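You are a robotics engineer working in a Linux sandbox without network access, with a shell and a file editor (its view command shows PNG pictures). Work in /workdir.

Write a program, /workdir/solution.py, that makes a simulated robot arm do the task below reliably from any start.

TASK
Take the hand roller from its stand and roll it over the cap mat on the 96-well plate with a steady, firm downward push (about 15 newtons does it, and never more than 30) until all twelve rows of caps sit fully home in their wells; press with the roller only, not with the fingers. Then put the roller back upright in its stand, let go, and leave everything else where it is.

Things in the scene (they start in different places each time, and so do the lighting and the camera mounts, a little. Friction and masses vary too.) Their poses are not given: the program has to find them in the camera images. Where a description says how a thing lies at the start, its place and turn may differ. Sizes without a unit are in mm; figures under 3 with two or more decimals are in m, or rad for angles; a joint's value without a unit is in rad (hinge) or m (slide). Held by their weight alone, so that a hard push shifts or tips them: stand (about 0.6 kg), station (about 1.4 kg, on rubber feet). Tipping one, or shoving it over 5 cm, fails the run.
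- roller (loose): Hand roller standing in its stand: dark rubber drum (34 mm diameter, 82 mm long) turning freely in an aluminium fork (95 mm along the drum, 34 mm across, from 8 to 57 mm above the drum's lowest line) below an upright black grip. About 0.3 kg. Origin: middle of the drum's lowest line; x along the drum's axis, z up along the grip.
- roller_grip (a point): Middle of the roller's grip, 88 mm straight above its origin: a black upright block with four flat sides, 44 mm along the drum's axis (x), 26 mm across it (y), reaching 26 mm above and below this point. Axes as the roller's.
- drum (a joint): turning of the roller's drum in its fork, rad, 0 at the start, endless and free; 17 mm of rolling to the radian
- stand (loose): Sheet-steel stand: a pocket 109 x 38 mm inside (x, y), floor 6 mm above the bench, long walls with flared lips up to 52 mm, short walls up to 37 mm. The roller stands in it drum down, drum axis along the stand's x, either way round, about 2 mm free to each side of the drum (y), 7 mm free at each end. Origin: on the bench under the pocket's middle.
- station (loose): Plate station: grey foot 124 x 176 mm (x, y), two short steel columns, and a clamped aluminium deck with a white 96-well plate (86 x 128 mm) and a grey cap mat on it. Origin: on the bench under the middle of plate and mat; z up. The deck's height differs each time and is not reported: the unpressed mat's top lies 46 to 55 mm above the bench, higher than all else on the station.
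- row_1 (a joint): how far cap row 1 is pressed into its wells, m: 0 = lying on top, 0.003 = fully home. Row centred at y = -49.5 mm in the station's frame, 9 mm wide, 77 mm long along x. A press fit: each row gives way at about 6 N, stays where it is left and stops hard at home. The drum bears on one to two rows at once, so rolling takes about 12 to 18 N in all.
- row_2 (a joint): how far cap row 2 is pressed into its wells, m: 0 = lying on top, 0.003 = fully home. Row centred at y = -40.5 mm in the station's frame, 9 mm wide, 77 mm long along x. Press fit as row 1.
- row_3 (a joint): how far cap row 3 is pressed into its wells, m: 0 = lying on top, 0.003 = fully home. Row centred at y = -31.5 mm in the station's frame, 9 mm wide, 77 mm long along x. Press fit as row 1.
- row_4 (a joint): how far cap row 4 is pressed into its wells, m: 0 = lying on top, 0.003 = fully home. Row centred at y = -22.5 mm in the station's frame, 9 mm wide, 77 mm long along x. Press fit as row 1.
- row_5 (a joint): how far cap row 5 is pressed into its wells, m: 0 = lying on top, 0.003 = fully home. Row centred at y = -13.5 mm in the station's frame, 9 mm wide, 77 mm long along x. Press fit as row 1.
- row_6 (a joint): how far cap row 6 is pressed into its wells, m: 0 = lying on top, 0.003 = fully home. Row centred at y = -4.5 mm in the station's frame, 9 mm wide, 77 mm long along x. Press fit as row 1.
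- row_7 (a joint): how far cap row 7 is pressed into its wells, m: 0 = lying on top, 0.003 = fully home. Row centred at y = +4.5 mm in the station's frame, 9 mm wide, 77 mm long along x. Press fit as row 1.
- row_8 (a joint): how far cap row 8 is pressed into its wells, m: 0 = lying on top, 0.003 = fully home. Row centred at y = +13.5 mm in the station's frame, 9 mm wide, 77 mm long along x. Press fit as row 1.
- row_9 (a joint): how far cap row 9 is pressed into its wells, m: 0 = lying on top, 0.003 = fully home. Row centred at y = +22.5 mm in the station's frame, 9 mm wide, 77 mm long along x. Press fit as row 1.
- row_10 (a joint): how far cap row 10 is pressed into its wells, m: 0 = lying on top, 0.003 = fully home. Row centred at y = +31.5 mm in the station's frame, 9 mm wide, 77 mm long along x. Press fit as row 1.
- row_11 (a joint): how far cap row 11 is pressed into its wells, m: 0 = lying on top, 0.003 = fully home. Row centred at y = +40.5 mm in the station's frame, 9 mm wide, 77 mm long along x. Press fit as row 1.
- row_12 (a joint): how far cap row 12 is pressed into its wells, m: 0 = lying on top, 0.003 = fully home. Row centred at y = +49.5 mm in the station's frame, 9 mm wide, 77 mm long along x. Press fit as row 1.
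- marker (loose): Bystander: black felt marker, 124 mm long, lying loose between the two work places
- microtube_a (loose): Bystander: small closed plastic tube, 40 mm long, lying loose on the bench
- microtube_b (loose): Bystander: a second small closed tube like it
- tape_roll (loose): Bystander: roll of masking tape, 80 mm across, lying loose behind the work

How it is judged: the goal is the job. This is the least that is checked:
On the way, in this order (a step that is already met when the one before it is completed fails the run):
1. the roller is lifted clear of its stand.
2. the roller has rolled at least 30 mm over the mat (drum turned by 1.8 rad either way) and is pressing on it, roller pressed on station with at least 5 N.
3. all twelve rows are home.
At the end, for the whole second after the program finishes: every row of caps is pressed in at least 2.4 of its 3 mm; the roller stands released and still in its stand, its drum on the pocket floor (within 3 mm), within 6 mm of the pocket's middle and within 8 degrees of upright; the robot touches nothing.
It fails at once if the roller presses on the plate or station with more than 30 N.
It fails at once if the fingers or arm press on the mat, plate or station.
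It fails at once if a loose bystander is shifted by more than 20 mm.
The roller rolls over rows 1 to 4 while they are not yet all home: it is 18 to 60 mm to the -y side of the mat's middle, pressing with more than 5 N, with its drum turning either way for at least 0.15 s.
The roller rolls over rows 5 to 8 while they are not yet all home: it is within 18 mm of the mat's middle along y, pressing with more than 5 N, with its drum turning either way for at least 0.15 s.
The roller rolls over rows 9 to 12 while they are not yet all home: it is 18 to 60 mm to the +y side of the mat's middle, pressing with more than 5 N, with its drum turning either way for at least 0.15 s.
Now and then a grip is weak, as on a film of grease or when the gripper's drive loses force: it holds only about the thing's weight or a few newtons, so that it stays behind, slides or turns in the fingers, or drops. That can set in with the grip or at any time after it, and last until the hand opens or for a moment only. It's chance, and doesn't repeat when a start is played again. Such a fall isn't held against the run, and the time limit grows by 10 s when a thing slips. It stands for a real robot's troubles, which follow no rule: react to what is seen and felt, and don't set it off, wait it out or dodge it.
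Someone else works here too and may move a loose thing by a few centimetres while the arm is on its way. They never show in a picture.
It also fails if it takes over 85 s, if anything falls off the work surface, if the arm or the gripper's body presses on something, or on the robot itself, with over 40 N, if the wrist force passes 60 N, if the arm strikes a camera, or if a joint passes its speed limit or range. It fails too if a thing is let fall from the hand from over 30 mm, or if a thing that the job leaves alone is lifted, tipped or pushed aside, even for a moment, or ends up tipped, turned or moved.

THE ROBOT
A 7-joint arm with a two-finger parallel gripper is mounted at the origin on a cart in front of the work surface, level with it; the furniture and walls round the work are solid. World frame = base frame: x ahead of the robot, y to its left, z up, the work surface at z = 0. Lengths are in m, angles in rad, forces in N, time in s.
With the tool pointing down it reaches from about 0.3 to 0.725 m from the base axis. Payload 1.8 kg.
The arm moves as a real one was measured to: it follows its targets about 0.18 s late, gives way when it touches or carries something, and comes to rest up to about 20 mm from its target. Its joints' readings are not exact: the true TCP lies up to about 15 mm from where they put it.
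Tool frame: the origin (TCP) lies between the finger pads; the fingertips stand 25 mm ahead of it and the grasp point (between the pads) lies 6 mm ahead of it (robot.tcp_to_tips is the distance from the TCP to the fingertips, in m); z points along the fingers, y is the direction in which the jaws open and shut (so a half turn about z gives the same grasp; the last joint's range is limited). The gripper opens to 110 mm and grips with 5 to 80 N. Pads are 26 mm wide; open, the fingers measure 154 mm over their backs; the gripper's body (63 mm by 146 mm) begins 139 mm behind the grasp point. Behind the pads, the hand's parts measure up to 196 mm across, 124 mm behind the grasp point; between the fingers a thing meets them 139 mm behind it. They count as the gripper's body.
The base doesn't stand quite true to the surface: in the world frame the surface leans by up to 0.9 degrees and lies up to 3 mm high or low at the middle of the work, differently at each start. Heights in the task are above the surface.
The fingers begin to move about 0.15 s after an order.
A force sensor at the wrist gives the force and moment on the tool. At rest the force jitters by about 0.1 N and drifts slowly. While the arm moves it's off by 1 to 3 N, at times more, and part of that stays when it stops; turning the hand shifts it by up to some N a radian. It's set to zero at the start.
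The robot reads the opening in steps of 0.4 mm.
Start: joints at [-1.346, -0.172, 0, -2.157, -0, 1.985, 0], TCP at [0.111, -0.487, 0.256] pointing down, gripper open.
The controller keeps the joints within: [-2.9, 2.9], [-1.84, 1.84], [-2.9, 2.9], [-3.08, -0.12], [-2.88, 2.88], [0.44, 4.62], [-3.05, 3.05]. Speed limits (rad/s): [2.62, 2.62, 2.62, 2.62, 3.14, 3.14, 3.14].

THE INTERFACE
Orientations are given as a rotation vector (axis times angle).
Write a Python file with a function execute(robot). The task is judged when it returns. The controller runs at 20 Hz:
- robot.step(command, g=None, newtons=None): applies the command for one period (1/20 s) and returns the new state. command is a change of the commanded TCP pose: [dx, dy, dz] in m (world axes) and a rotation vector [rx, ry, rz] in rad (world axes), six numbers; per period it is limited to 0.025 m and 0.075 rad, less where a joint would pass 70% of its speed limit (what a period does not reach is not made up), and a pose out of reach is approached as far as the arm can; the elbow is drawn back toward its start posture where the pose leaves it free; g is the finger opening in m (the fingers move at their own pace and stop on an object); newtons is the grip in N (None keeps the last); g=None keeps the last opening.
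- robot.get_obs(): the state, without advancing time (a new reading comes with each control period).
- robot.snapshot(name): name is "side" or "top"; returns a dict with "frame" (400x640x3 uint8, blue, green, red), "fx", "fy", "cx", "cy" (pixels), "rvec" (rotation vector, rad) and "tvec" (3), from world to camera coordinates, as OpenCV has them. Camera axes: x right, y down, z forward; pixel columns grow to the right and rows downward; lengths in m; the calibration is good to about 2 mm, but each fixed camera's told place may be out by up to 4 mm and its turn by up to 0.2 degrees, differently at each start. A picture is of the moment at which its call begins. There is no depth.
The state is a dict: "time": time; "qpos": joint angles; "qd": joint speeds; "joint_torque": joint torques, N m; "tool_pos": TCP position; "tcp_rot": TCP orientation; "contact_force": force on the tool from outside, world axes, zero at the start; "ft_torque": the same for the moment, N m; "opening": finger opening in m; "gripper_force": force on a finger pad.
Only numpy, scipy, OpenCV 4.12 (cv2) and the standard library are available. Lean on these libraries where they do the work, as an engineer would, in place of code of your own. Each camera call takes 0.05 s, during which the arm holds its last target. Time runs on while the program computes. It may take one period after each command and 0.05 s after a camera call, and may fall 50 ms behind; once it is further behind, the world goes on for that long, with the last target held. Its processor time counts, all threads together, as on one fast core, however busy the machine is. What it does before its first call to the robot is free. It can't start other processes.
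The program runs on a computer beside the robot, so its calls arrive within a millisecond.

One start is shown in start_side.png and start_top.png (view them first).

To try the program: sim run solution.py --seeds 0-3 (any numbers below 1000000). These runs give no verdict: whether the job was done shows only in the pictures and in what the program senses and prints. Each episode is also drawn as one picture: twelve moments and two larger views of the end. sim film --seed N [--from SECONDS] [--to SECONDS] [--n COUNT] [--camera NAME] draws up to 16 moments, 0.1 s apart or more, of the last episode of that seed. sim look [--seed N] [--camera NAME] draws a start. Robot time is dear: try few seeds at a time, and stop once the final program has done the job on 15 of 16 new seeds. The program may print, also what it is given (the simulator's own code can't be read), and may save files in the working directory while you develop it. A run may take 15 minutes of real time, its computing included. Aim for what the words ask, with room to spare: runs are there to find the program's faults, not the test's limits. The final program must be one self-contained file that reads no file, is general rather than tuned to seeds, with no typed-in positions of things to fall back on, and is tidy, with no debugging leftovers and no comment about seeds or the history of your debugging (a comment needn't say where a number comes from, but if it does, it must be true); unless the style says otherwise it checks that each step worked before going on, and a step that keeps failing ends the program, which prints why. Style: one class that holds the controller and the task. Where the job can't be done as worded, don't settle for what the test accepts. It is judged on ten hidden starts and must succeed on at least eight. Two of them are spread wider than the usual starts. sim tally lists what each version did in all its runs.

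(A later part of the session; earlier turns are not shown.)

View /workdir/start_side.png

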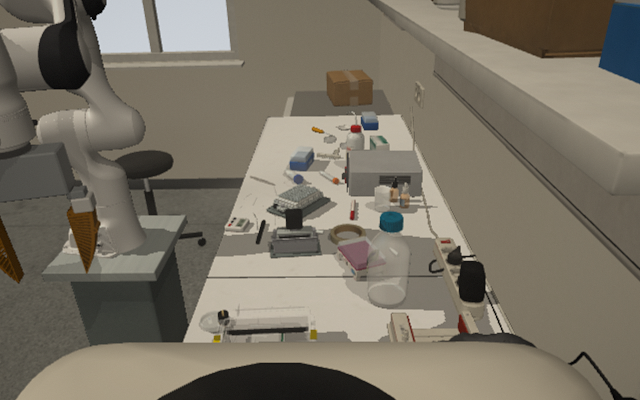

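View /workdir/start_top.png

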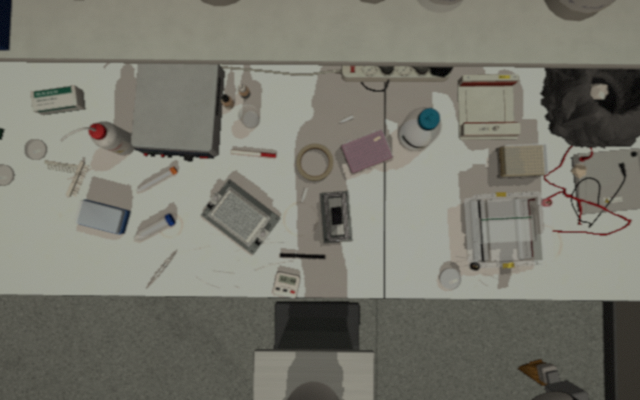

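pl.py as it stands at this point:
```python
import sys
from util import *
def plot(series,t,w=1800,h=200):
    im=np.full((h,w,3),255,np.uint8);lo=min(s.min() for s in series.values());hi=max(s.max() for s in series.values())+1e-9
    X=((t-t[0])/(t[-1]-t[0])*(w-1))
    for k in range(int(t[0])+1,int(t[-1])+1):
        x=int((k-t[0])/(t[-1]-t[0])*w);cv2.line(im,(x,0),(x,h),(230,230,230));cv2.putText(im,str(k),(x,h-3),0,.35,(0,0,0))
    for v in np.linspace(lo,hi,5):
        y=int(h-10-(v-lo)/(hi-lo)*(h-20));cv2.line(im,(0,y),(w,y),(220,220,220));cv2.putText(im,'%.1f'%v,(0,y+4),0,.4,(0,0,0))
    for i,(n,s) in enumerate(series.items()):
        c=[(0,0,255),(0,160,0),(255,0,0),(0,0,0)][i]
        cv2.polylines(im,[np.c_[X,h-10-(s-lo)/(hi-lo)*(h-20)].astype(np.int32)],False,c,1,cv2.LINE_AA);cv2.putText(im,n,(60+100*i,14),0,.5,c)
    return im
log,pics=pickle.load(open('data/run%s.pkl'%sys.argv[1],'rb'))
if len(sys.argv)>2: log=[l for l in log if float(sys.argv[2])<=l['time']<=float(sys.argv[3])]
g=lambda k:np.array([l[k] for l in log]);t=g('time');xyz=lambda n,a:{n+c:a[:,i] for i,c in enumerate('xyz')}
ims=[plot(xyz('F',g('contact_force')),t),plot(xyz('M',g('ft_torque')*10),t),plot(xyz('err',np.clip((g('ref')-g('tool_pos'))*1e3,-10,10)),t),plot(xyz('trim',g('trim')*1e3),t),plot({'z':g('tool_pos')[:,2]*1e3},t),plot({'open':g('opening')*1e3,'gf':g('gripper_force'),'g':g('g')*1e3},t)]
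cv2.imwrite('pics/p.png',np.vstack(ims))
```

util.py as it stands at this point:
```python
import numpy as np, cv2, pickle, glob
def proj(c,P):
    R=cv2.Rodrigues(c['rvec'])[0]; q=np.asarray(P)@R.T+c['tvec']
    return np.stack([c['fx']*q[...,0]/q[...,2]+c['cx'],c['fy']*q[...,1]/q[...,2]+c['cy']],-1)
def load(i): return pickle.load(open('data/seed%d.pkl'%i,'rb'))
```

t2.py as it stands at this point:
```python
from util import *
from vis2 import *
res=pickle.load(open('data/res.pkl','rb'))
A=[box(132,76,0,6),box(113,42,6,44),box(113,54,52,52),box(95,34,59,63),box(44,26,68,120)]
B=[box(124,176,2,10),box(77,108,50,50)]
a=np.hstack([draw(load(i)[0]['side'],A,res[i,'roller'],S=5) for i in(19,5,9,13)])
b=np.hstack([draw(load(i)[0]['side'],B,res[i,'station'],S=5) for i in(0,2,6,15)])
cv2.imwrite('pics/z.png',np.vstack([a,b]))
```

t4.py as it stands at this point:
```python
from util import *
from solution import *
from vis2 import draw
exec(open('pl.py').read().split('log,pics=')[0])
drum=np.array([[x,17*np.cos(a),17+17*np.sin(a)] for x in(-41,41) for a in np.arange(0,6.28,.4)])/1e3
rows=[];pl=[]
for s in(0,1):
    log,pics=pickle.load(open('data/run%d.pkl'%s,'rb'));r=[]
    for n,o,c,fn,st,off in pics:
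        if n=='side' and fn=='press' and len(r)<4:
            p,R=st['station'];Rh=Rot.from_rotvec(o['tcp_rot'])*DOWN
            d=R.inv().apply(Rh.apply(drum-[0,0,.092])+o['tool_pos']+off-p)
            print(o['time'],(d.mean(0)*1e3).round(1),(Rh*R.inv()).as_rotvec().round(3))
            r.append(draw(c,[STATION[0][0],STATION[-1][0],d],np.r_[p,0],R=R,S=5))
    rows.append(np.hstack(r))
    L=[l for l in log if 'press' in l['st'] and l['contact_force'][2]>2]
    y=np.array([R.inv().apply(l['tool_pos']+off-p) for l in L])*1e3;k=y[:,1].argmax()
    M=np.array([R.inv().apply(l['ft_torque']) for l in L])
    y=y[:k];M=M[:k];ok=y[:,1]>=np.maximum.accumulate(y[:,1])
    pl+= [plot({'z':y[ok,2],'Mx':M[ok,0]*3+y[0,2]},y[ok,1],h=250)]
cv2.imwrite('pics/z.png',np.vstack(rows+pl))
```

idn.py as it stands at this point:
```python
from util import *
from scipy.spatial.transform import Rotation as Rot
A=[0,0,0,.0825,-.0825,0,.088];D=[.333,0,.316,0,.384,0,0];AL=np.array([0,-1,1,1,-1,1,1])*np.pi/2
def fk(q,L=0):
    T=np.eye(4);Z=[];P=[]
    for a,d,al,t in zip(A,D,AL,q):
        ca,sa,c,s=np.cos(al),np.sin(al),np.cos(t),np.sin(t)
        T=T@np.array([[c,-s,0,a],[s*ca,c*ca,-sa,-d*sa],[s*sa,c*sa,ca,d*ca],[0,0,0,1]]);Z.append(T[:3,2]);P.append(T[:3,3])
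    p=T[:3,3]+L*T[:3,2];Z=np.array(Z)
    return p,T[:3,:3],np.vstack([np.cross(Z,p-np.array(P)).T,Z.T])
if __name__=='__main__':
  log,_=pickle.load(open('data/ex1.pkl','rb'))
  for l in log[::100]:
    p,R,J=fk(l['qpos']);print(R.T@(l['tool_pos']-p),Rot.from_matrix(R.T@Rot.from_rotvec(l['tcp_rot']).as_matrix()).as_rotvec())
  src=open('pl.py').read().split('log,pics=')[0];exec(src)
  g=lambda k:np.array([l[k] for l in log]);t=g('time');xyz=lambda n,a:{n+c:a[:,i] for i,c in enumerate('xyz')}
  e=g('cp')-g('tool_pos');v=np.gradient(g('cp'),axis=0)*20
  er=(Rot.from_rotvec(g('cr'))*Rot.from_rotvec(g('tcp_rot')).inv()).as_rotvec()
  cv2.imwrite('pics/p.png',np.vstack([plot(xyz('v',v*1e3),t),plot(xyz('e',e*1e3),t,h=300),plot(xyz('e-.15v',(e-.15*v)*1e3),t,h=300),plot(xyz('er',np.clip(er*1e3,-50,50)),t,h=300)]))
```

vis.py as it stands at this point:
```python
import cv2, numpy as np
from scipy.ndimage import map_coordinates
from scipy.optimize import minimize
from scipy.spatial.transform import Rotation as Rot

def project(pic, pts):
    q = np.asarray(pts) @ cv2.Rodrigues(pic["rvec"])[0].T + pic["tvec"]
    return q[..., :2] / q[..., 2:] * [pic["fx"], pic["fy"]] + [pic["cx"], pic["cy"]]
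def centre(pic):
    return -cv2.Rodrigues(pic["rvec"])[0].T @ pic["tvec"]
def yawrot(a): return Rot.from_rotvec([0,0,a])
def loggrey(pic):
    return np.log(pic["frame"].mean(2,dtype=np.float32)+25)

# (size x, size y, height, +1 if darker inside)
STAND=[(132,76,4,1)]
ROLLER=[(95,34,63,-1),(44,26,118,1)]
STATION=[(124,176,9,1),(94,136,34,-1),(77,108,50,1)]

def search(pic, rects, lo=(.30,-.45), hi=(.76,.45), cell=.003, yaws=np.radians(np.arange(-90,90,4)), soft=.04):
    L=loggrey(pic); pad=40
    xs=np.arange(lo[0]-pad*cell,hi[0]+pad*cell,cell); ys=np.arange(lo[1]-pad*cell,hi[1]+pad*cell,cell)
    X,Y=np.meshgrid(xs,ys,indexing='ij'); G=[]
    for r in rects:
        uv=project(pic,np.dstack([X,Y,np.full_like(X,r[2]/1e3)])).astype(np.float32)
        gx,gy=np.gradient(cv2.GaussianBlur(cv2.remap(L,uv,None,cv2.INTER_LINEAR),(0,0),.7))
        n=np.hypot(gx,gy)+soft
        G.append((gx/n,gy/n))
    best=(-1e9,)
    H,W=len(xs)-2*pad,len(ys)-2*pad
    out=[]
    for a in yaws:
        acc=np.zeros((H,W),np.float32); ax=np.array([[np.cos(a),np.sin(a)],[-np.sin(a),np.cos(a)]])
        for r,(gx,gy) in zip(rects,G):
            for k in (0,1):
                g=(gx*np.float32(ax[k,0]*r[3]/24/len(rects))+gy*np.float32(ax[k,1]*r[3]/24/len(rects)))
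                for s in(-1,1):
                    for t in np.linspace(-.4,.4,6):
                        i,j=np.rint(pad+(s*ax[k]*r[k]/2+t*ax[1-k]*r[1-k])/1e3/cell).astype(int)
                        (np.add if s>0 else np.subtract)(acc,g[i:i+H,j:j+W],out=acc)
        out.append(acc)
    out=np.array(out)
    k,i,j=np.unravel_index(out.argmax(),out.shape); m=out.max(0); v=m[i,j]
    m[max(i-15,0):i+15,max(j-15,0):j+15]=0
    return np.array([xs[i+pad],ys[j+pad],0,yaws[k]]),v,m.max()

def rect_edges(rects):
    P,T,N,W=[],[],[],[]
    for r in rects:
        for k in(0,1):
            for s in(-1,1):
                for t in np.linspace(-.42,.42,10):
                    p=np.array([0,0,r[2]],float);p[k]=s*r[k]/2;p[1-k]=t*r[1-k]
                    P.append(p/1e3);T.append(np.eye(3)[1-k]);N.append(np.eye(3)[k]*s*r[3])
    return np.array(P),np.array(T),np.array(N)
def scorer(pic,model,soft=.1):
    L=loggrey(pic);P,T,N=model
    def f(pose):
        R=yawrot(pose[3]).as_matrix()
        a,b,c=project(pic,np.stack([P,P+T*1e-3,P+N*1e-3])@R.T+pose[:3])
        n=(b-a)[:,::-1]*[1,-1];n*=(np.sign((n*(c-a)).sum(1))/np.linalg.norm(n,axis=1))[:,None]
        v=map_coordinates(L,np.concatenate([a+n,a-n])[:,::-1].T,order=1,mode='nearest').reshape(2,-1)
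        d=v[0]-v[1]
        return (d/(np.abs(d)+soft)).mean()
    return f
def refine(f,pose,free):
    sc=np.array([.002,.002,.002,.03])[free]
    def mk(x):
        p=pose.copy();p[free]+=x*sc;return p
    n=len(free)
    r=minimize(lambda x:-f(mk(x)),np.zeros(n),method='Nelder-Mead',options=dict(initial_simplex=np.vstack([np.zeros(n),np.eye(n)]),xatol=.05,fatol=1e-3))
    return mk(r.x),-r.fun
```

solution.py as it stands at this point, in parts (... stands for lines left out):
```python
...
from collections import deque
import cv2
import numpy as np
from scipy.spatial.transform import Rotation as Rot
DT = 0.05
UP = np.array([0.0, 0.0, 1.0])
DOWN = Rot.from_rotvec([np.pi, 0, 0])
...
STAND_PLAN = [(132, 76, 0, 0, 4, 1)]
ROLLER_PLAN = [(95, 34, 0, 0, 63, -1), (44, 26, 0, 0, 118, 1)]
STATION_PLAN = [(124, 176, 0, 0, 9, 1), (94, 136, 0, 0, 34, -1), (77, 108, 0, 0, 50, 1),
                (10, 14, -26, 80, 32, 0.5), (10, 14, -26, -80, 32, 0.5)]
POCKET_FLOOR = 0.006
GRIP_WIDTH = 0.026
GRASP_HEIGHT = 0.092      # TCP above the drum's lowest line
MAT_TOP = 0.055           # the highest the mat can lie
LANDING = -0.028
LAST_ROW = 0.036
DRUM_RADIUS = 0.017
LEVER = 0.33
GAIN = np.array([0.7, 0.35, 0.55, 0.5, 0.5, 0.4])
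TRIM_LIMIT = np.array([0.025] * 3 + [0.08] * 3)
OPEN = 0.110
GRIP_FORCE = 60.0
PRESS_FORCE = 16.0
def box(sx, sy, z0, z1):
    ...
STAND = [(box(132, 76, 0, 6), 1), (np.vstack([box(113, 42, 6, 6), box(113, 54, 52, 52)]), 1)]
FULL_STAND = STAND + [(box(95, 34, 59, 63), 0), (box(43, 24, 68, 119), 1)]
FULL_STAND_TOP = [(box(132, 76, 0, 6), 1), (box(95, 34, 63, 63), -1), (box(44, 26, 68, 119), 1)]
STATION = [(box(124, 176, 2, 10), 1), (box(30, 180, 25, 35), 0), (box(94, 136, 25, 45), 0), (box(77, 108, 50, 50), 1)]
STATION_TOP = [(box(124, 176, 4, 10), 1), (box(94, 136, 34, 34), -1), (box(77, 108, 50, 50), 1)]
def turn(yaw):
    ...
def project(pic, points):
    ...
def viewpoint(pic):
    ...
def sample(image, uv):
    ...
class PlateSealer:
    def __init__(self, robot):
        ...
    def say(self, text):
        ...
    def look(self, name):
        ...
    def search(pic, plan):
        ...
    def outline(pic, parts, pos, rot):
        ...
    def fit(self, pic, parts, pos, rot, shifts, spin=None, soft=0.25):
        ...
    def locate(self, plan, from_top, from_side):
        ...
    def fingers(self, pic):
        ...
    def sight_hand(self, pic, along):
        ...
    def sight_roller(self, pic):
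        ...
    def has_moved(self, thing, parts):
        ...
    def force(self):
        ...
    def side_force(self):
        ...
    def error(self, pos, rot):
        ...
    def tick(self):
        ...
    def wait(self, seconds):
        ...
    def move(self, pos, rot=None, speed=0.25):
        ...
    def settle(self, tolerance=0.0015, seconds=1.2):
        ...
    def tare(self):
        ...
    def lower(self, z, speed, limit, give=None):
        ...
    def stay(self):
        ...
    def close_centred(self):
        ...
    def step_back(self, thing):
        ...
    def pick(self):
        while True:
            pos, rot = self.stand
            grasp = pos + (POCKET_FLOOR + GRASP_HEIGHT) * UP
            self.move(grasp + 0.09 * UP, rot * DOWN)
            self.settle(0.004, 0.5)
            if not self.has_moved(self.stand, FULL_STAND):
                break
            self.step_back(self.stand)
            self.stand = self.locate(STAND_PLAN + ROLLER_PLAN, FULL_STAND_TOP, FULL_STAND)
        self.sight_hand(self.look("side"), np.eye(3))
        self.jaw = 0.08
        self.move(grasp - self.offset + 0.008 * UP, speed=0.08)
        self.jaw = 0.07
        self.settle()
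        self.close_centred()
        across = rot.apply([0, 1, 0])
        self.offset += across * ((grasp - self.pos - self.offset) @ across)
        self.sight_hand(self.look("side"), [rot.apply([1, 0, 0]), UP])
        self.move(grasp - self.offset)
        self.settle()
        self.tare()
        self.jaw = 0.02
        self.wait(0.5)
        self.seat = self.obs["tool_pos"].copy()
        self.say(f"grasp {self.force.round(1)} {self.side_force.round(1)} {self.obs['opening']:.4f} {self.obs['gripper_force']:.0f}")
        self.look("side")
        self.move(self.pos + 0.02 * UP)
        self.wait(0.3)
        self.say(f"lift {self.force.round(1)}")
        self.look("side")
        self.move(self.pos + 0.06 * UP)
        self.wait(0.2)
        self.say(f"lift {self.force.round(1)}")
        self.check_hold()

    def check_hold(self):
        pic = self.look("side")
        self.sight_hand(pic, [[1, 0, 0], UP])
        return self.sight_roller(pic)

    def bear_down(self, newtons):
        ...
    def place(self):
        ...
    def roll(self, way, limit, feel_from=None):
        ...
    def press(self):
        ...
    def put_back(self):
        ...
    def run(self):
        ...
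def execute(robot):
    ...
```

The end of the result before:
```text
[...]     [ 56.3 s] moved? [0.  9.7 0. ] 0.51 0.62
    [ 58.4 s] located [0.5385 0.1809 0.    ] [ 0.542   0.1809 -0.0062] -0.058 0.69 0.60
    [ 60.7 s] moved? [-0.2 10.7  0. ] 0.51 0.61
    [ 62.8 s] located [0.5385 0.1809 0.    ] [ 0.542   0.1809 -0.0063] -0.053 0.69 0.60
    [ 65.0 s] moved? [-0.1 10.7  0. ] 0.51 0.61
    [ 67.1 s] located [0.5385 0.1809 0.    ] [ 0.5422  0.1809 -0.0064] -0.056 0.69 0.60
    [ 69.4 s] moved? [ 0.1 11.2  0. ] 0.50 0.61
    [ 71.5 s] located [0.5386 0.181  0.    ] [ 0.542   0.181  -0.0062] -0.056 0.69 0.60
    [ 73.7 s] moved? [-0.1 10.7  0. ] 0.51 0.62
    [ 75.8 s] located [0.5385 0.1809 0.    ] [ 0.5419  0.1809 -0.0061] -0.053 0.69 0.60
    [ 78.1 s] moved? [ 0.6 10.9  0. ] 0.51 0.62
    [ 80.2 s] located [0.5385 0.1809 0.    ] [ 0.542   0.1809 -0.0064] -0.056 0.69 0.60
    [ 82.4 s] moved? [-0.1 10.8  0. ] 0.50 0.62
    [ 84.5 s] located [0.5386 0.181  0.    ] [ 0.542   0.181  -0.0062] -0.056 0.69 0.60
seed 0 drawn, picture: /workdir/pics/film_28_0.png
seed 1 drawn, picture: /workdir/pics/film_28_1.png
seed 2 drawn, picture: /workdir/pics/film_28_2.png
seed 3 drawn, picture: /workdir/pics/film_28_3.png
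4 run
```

```bash
cd /workdir; python3 pl.py 0 15 36; cp pics/p.png pics/p1.png;  python3 pl.py 1 6 30; cat > t6.py <<'E'
from util import *
import solution as S
from solution import *
import sys
def mk(o,off):
    class F:
        def get_obs(s): return o
    p=PlateSealer(F());p.offset=off.copy();return p
def prep(c):
    c['log']=np.log(c['frame'].mean(2,dtype=np.float32)+25);return c
def show(c,ctr,uvs,r=38,S=7,txt=''):
    u,v=project(c,ctr).astype(int);im=cv2.getRectSubPix(c['frame'],(2*r,2*r),(u-.5,v-.5)).astype(float);im=(255*(im/im.max())**.7).astype(np.uint8)
    im=cv2.resize(im,None,fx=S,fy=S,interpolation=cv2.INTER_CUBIC)
    for uv in uvs:
        for q in ((uv-[u-r,v-r]+.5)*S-.5).astype(int): cv2.circle(im,tuple(map(int,q)),1,(0,0,255),-1)
    cv2.putText(im,txt,(2,14),0,.5,(255,0,0));return im
def hook(p,out):
    f=p.fit
    def fit(pic,parts,pos,rot,*a,**k):
        pts,_=p.outline(pic,parts,pos,rot);r=f(pic,parts,pos,rot,*a,**k);out.append(project(pic,r[1].apply(pts)+r[0]));return r
    p.fit=fit
def tile(ims,n=4):
    ims=ims+[ims[0]*0]*(-len(ims)%n);cv2.imwrite('pics/z.png',np.vstack([np.hstack(ims[k:k+n]) for k in range(0,len(ims),n)]))
if __name__=='__main__':
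  ims=[]
  for s in range(4):
    log,pics=pickle.load(open('data/run%d.pkl'%s,'rb'));k=0
    for n,o,c,fn,st,off in pics:
        if fn=='check_hold' and k<2:
            k+=1;p=mk(o,off);out=[];hook(p,out);prep(c);p.sight_hand(c,[[1,0,0],UP]);p.sight_roller(c)
            ims.append(show(c,o['tool_pos']-.045*UP,out+[project(c,f) for f in p.fingers(c)],S=6))
    if s>1:
        n,o,c,fn,st,off=[q for q in pics if q[3]=='has_moved' and q[0]=='side'][2];p=mk(o,off);prep(c);pos,rot=st['station']
        ims.append(show(c,pos+.03*UP,[project(c,rot.apply(p.outline(c,STATION,pos,rot)[0])+pos)],S=6))
  tile(ims)
E
python3 t6.py >/dev/null
```

View /workdir/pics/p1.png

View /workdir/pics/p.png

View /workdir/pics/z.png

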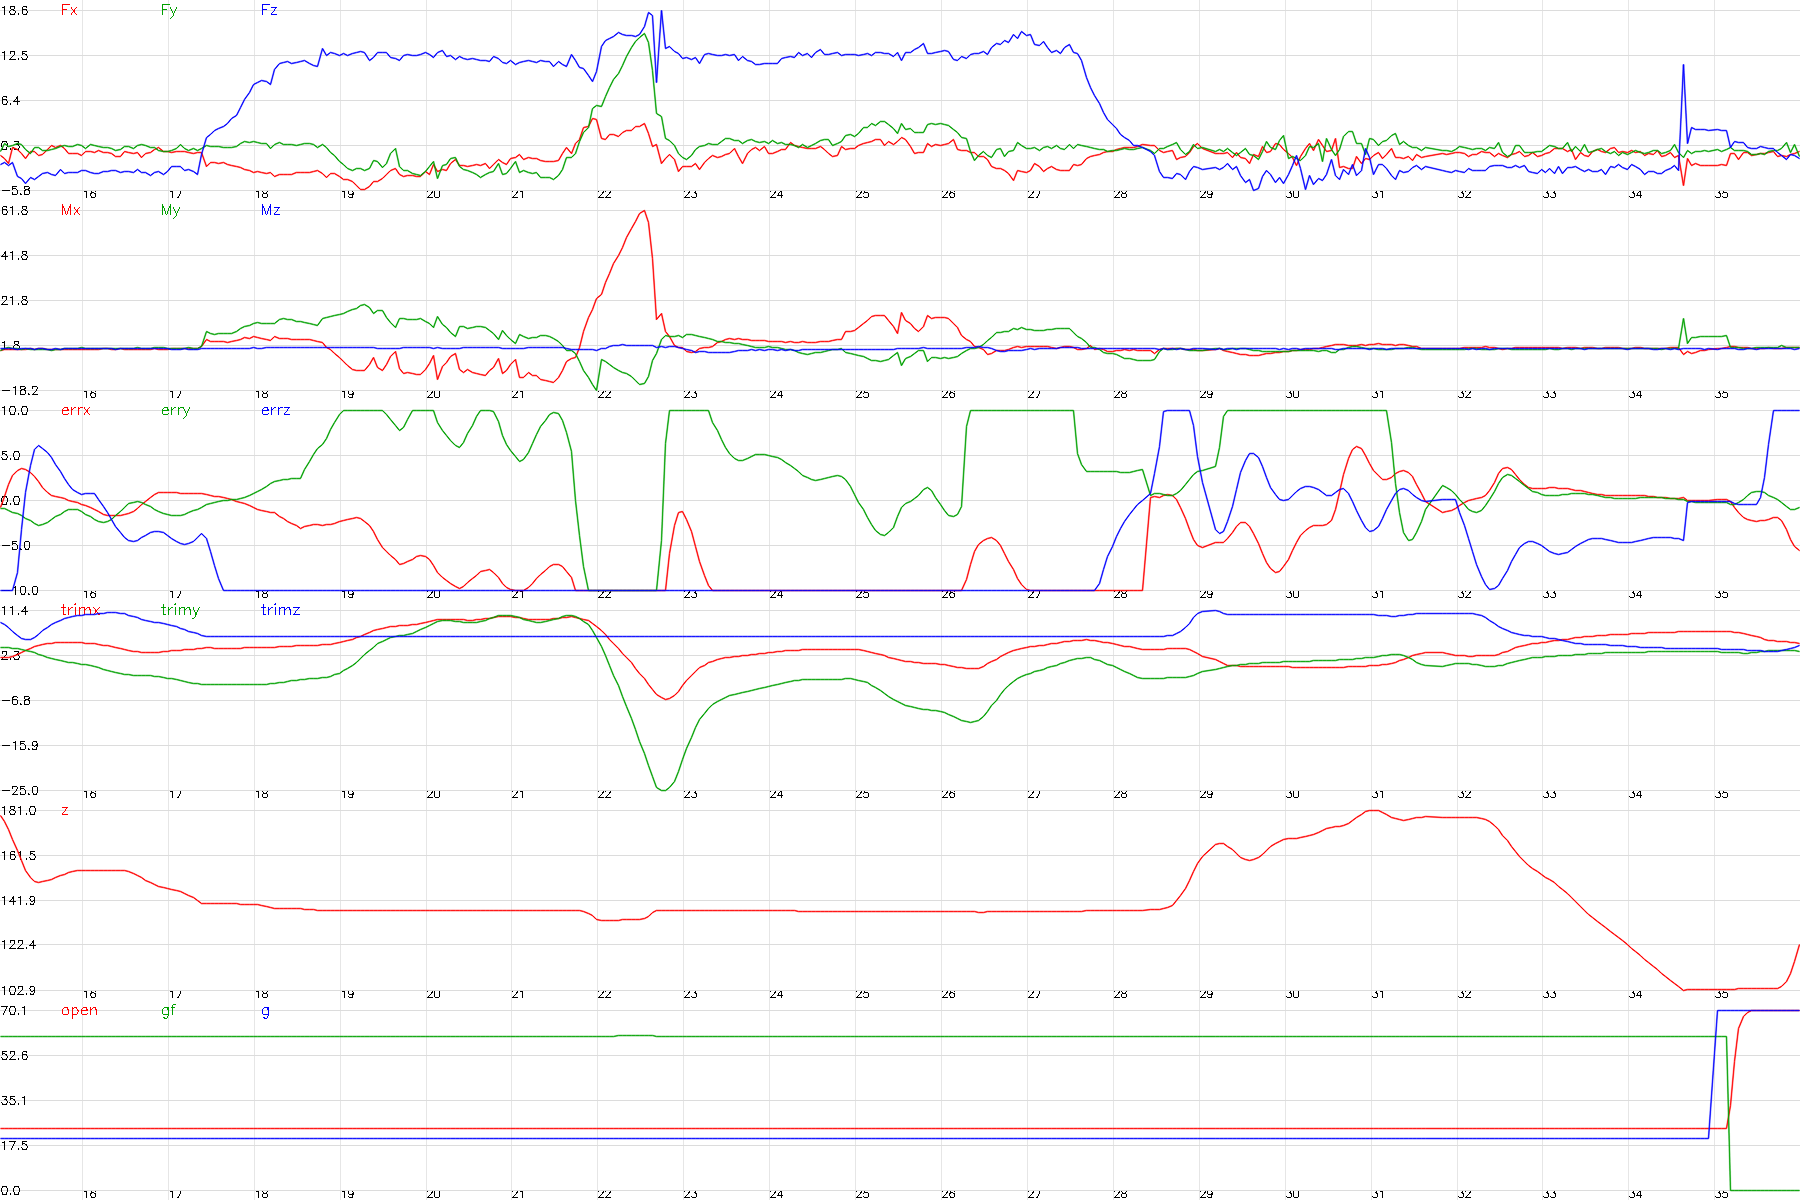

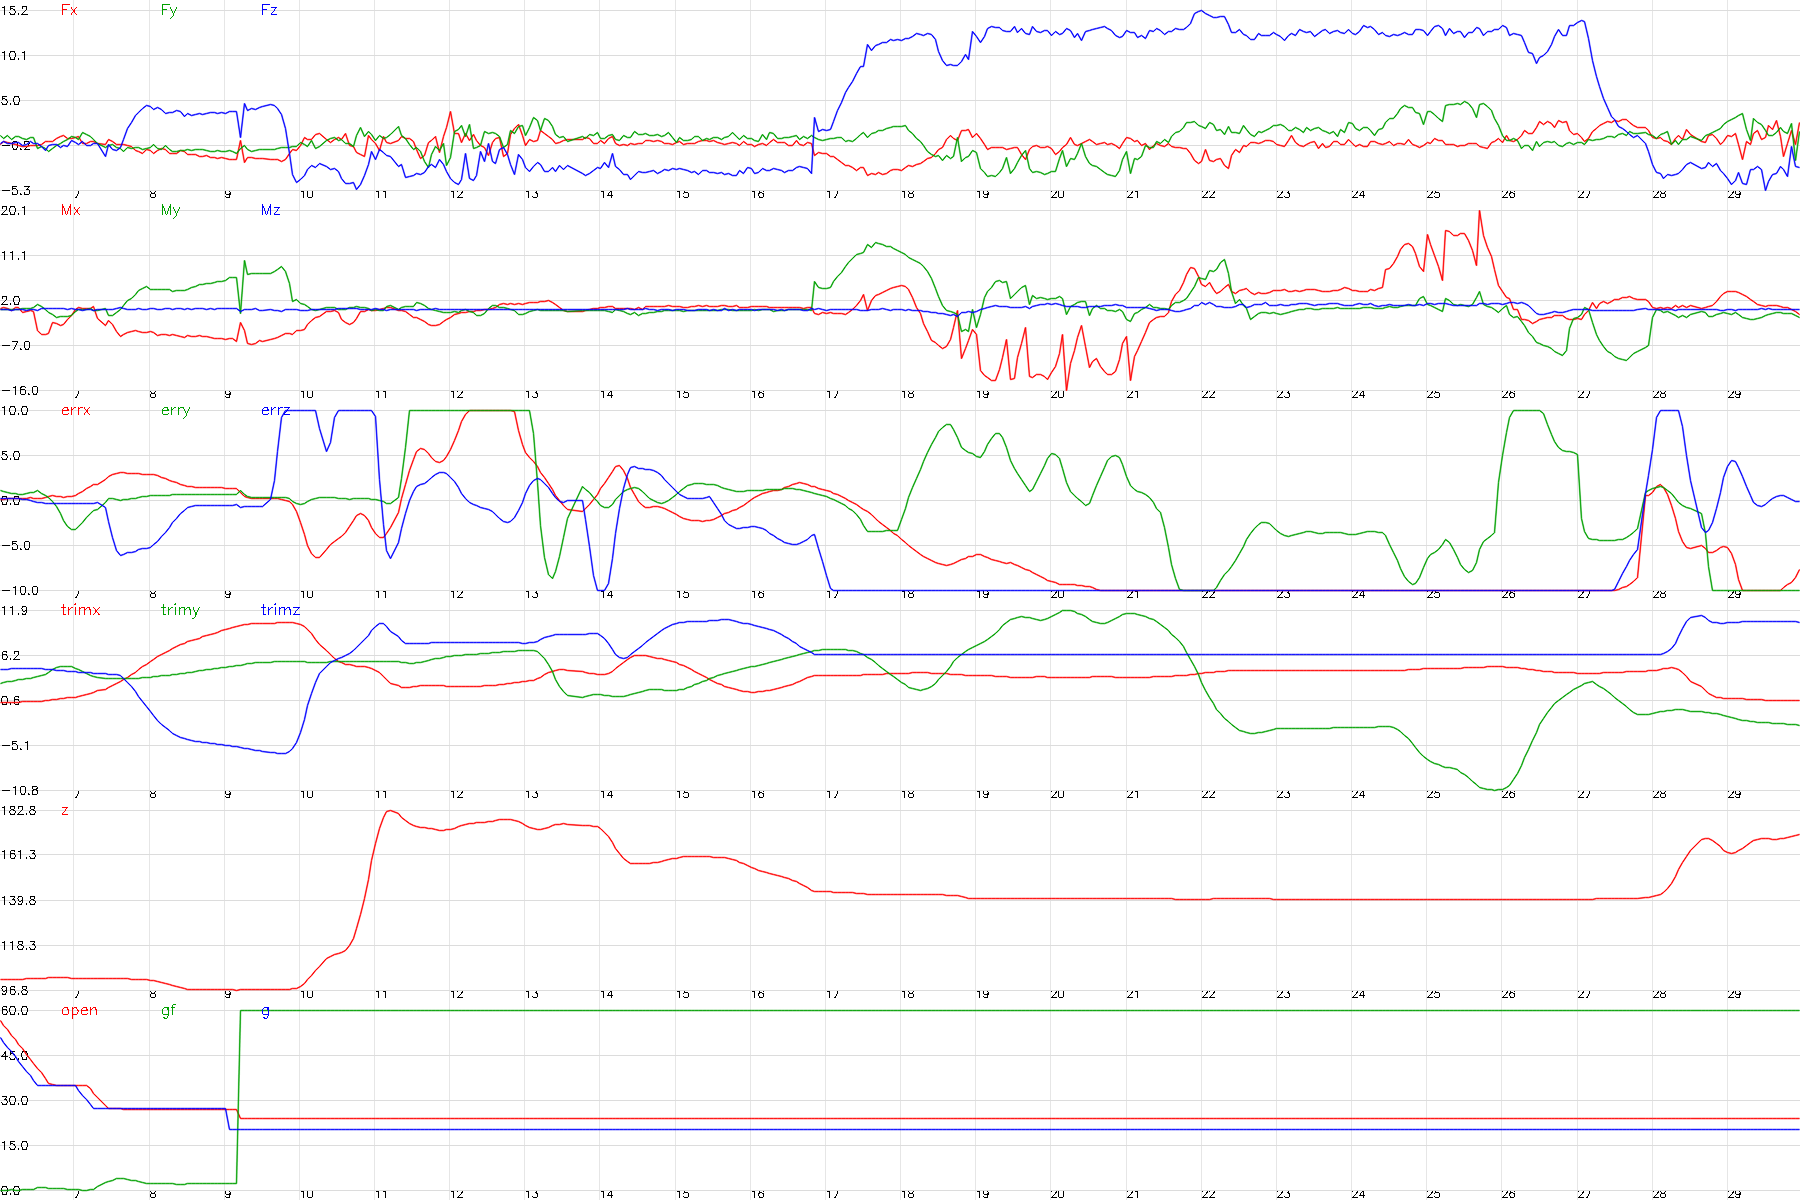

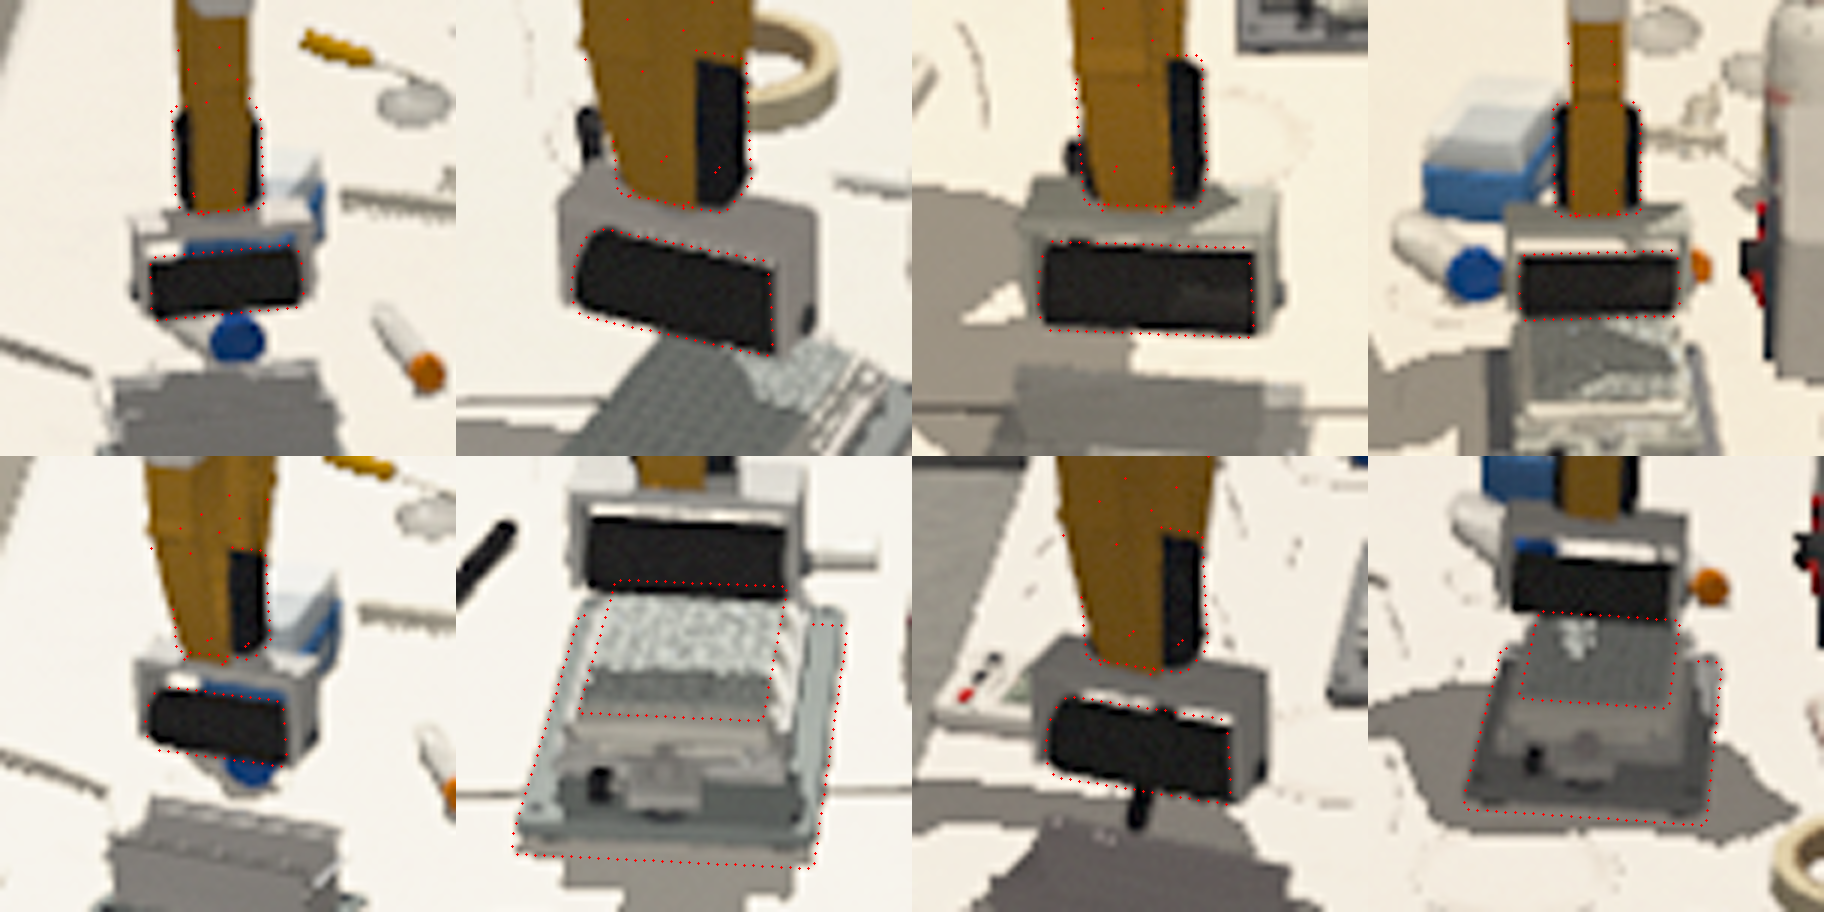

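```bash
cd /workdir; cat > fing2.py <<'E'
from t6 import *
from scipy.optimize import minimize
D=[]
log,pics=pickle.load(open('data/ex1.pkl','rb'))
L=[(pics[k][0],pics[k][1]['side']) for k in(0,1,6,7,8)]
for s in range(4):
    log,pics=pickle.load(open('data/run%d.pkl'%s,'rb'));L.append([(q[1],q[2]) for q in pics if q[3]=='pick'][0])
n=80;F=4
for o,c in L:
    org=proj(c,o['tool_pos']).astype(int)-[40,45];p=c['frame'][org[1]:org[1]+n,org[0]:org[0]+n].astype(np.float32)+1
    ch=p[...,2]-p[...,0]*np.median(p[...,2]/p[...,0]);D.append((c,o,org,np.clip(ch/np.median(ch[ch>.3*p[...,2]]),0,1)))
def sil(c,o,prm,sh,org):
    wt,tt,wb,tb,g=prm;im=np.zeros((2,n*F,n*F),np.uint8)
    for s in(-1,1):
      for k,(secs) in enumerate([((wt,tt,25),(wb,tb,-35)),((wb+20,tb+10,-35),(wb+20,tb+20,-120))]):
        P=np.array([[a*w/2,s*(o['opening']*500+g+t-5*k),z] for a in(-1,1) for w,T,z in secs for t in(0,T)])/1e3
        uv=proj(c,Rot.from_rotvec(o['tcp_rot']).apply(P)+o['tool_pos'])+sh-org
        cv2.fillConvexPoly(im[k],cv2.convexHull((((uv+.5)*F-.5)*16).astype(np.int32)),255,8,4)
    return [cv2.resize(i,(n,n),interpolation=cv2.INTER_AREA).astype(np.float32)/255 for i in im]
prm=np.array([25,4,26,24,0.]);sh=np.tile([-2.,0],(len(D),1));W=[1-sil(c,o,prm,sh[i],org)[1] for i,(c,o,org,m) in enumerate(D)]
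for it in range(4):
    for i,(c,o,org,m) in enumerate(D):
        sh[i]=minimize(lambda s:(W[i]*(sil(c,o,prm,s,org)[0]-m)**2).sum(),sh[i],method='Nelder-Mead',options=dict(initial_simplex=sh[i]+np.array([[0,0],[1,0],[0,1]]))).x
    prm=minimize(lambda p:sum((W[i]*(sil(c,o,p,sh[i],org)[0]-m)**2).sum() for i,(c,o,org,m) in enumerate(D)),prm,method='Nelder-Mead',options=dict(initial_simplex=prm+np.vstack([np.zeros(5),2*np.eye(5)]),maxfev=200)).x
print(prm,sh.round(1))
r=[(np.dstack([sil(c,o,prm,sh[i],org)[0],m,m])*255).astype(np.uint8)[:,15:65] for i,(c,o,org,m) in enumerate(D)]
exec(open('pl.py').read().split('log,pics=')[0])
pl=[cv2.resize(np.hstack(r),None,fx=4,fy=4,interpolation=cv2.INTER_NEAREST)]
for s in(0,1):
    log,pics=pickle.load(open('data/run%d.pkl'%s,'rb'));p,R=pics[-1][4]['station']
    L=[l for l in log if 'bear_down' in l['st']]
    y=np.array([R.inv().apply(l['tool_pos']-p) for l in L])*1e3
    im=np.full((350,1800,3),255,np.uint8)
    for k in range(7):cv2.line(im,(0,20+50*k),(1800,20+50*k),(200,200,200))
    cv2.polylines(im,[np.c_[900+y[:,1]*12,20-(y[:,2]-y[0,2])*50].astype(np.int32)],False,(0,0,255),1,cv2.LINE_AA);pl.append(im)
cv2.imwrite('pics/z.png',np.vstack(pl))
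E
python3 fing2.py
```

View /workdir/pics/z.png

```text
[24.69566672 -2.72452333 24.06760231 28.83429574  3.89400372] [[-1.  -2.3]
 [-2.9 -1.8]
 [-3.3 -1.1]
 [-3.4 -0.8]
 [-2.3 -1.7]
 [-2.7  0.2]
 [ 0.2  0.1]
 [-2.7 -0.4]
 [-0.2  0.8]]
```

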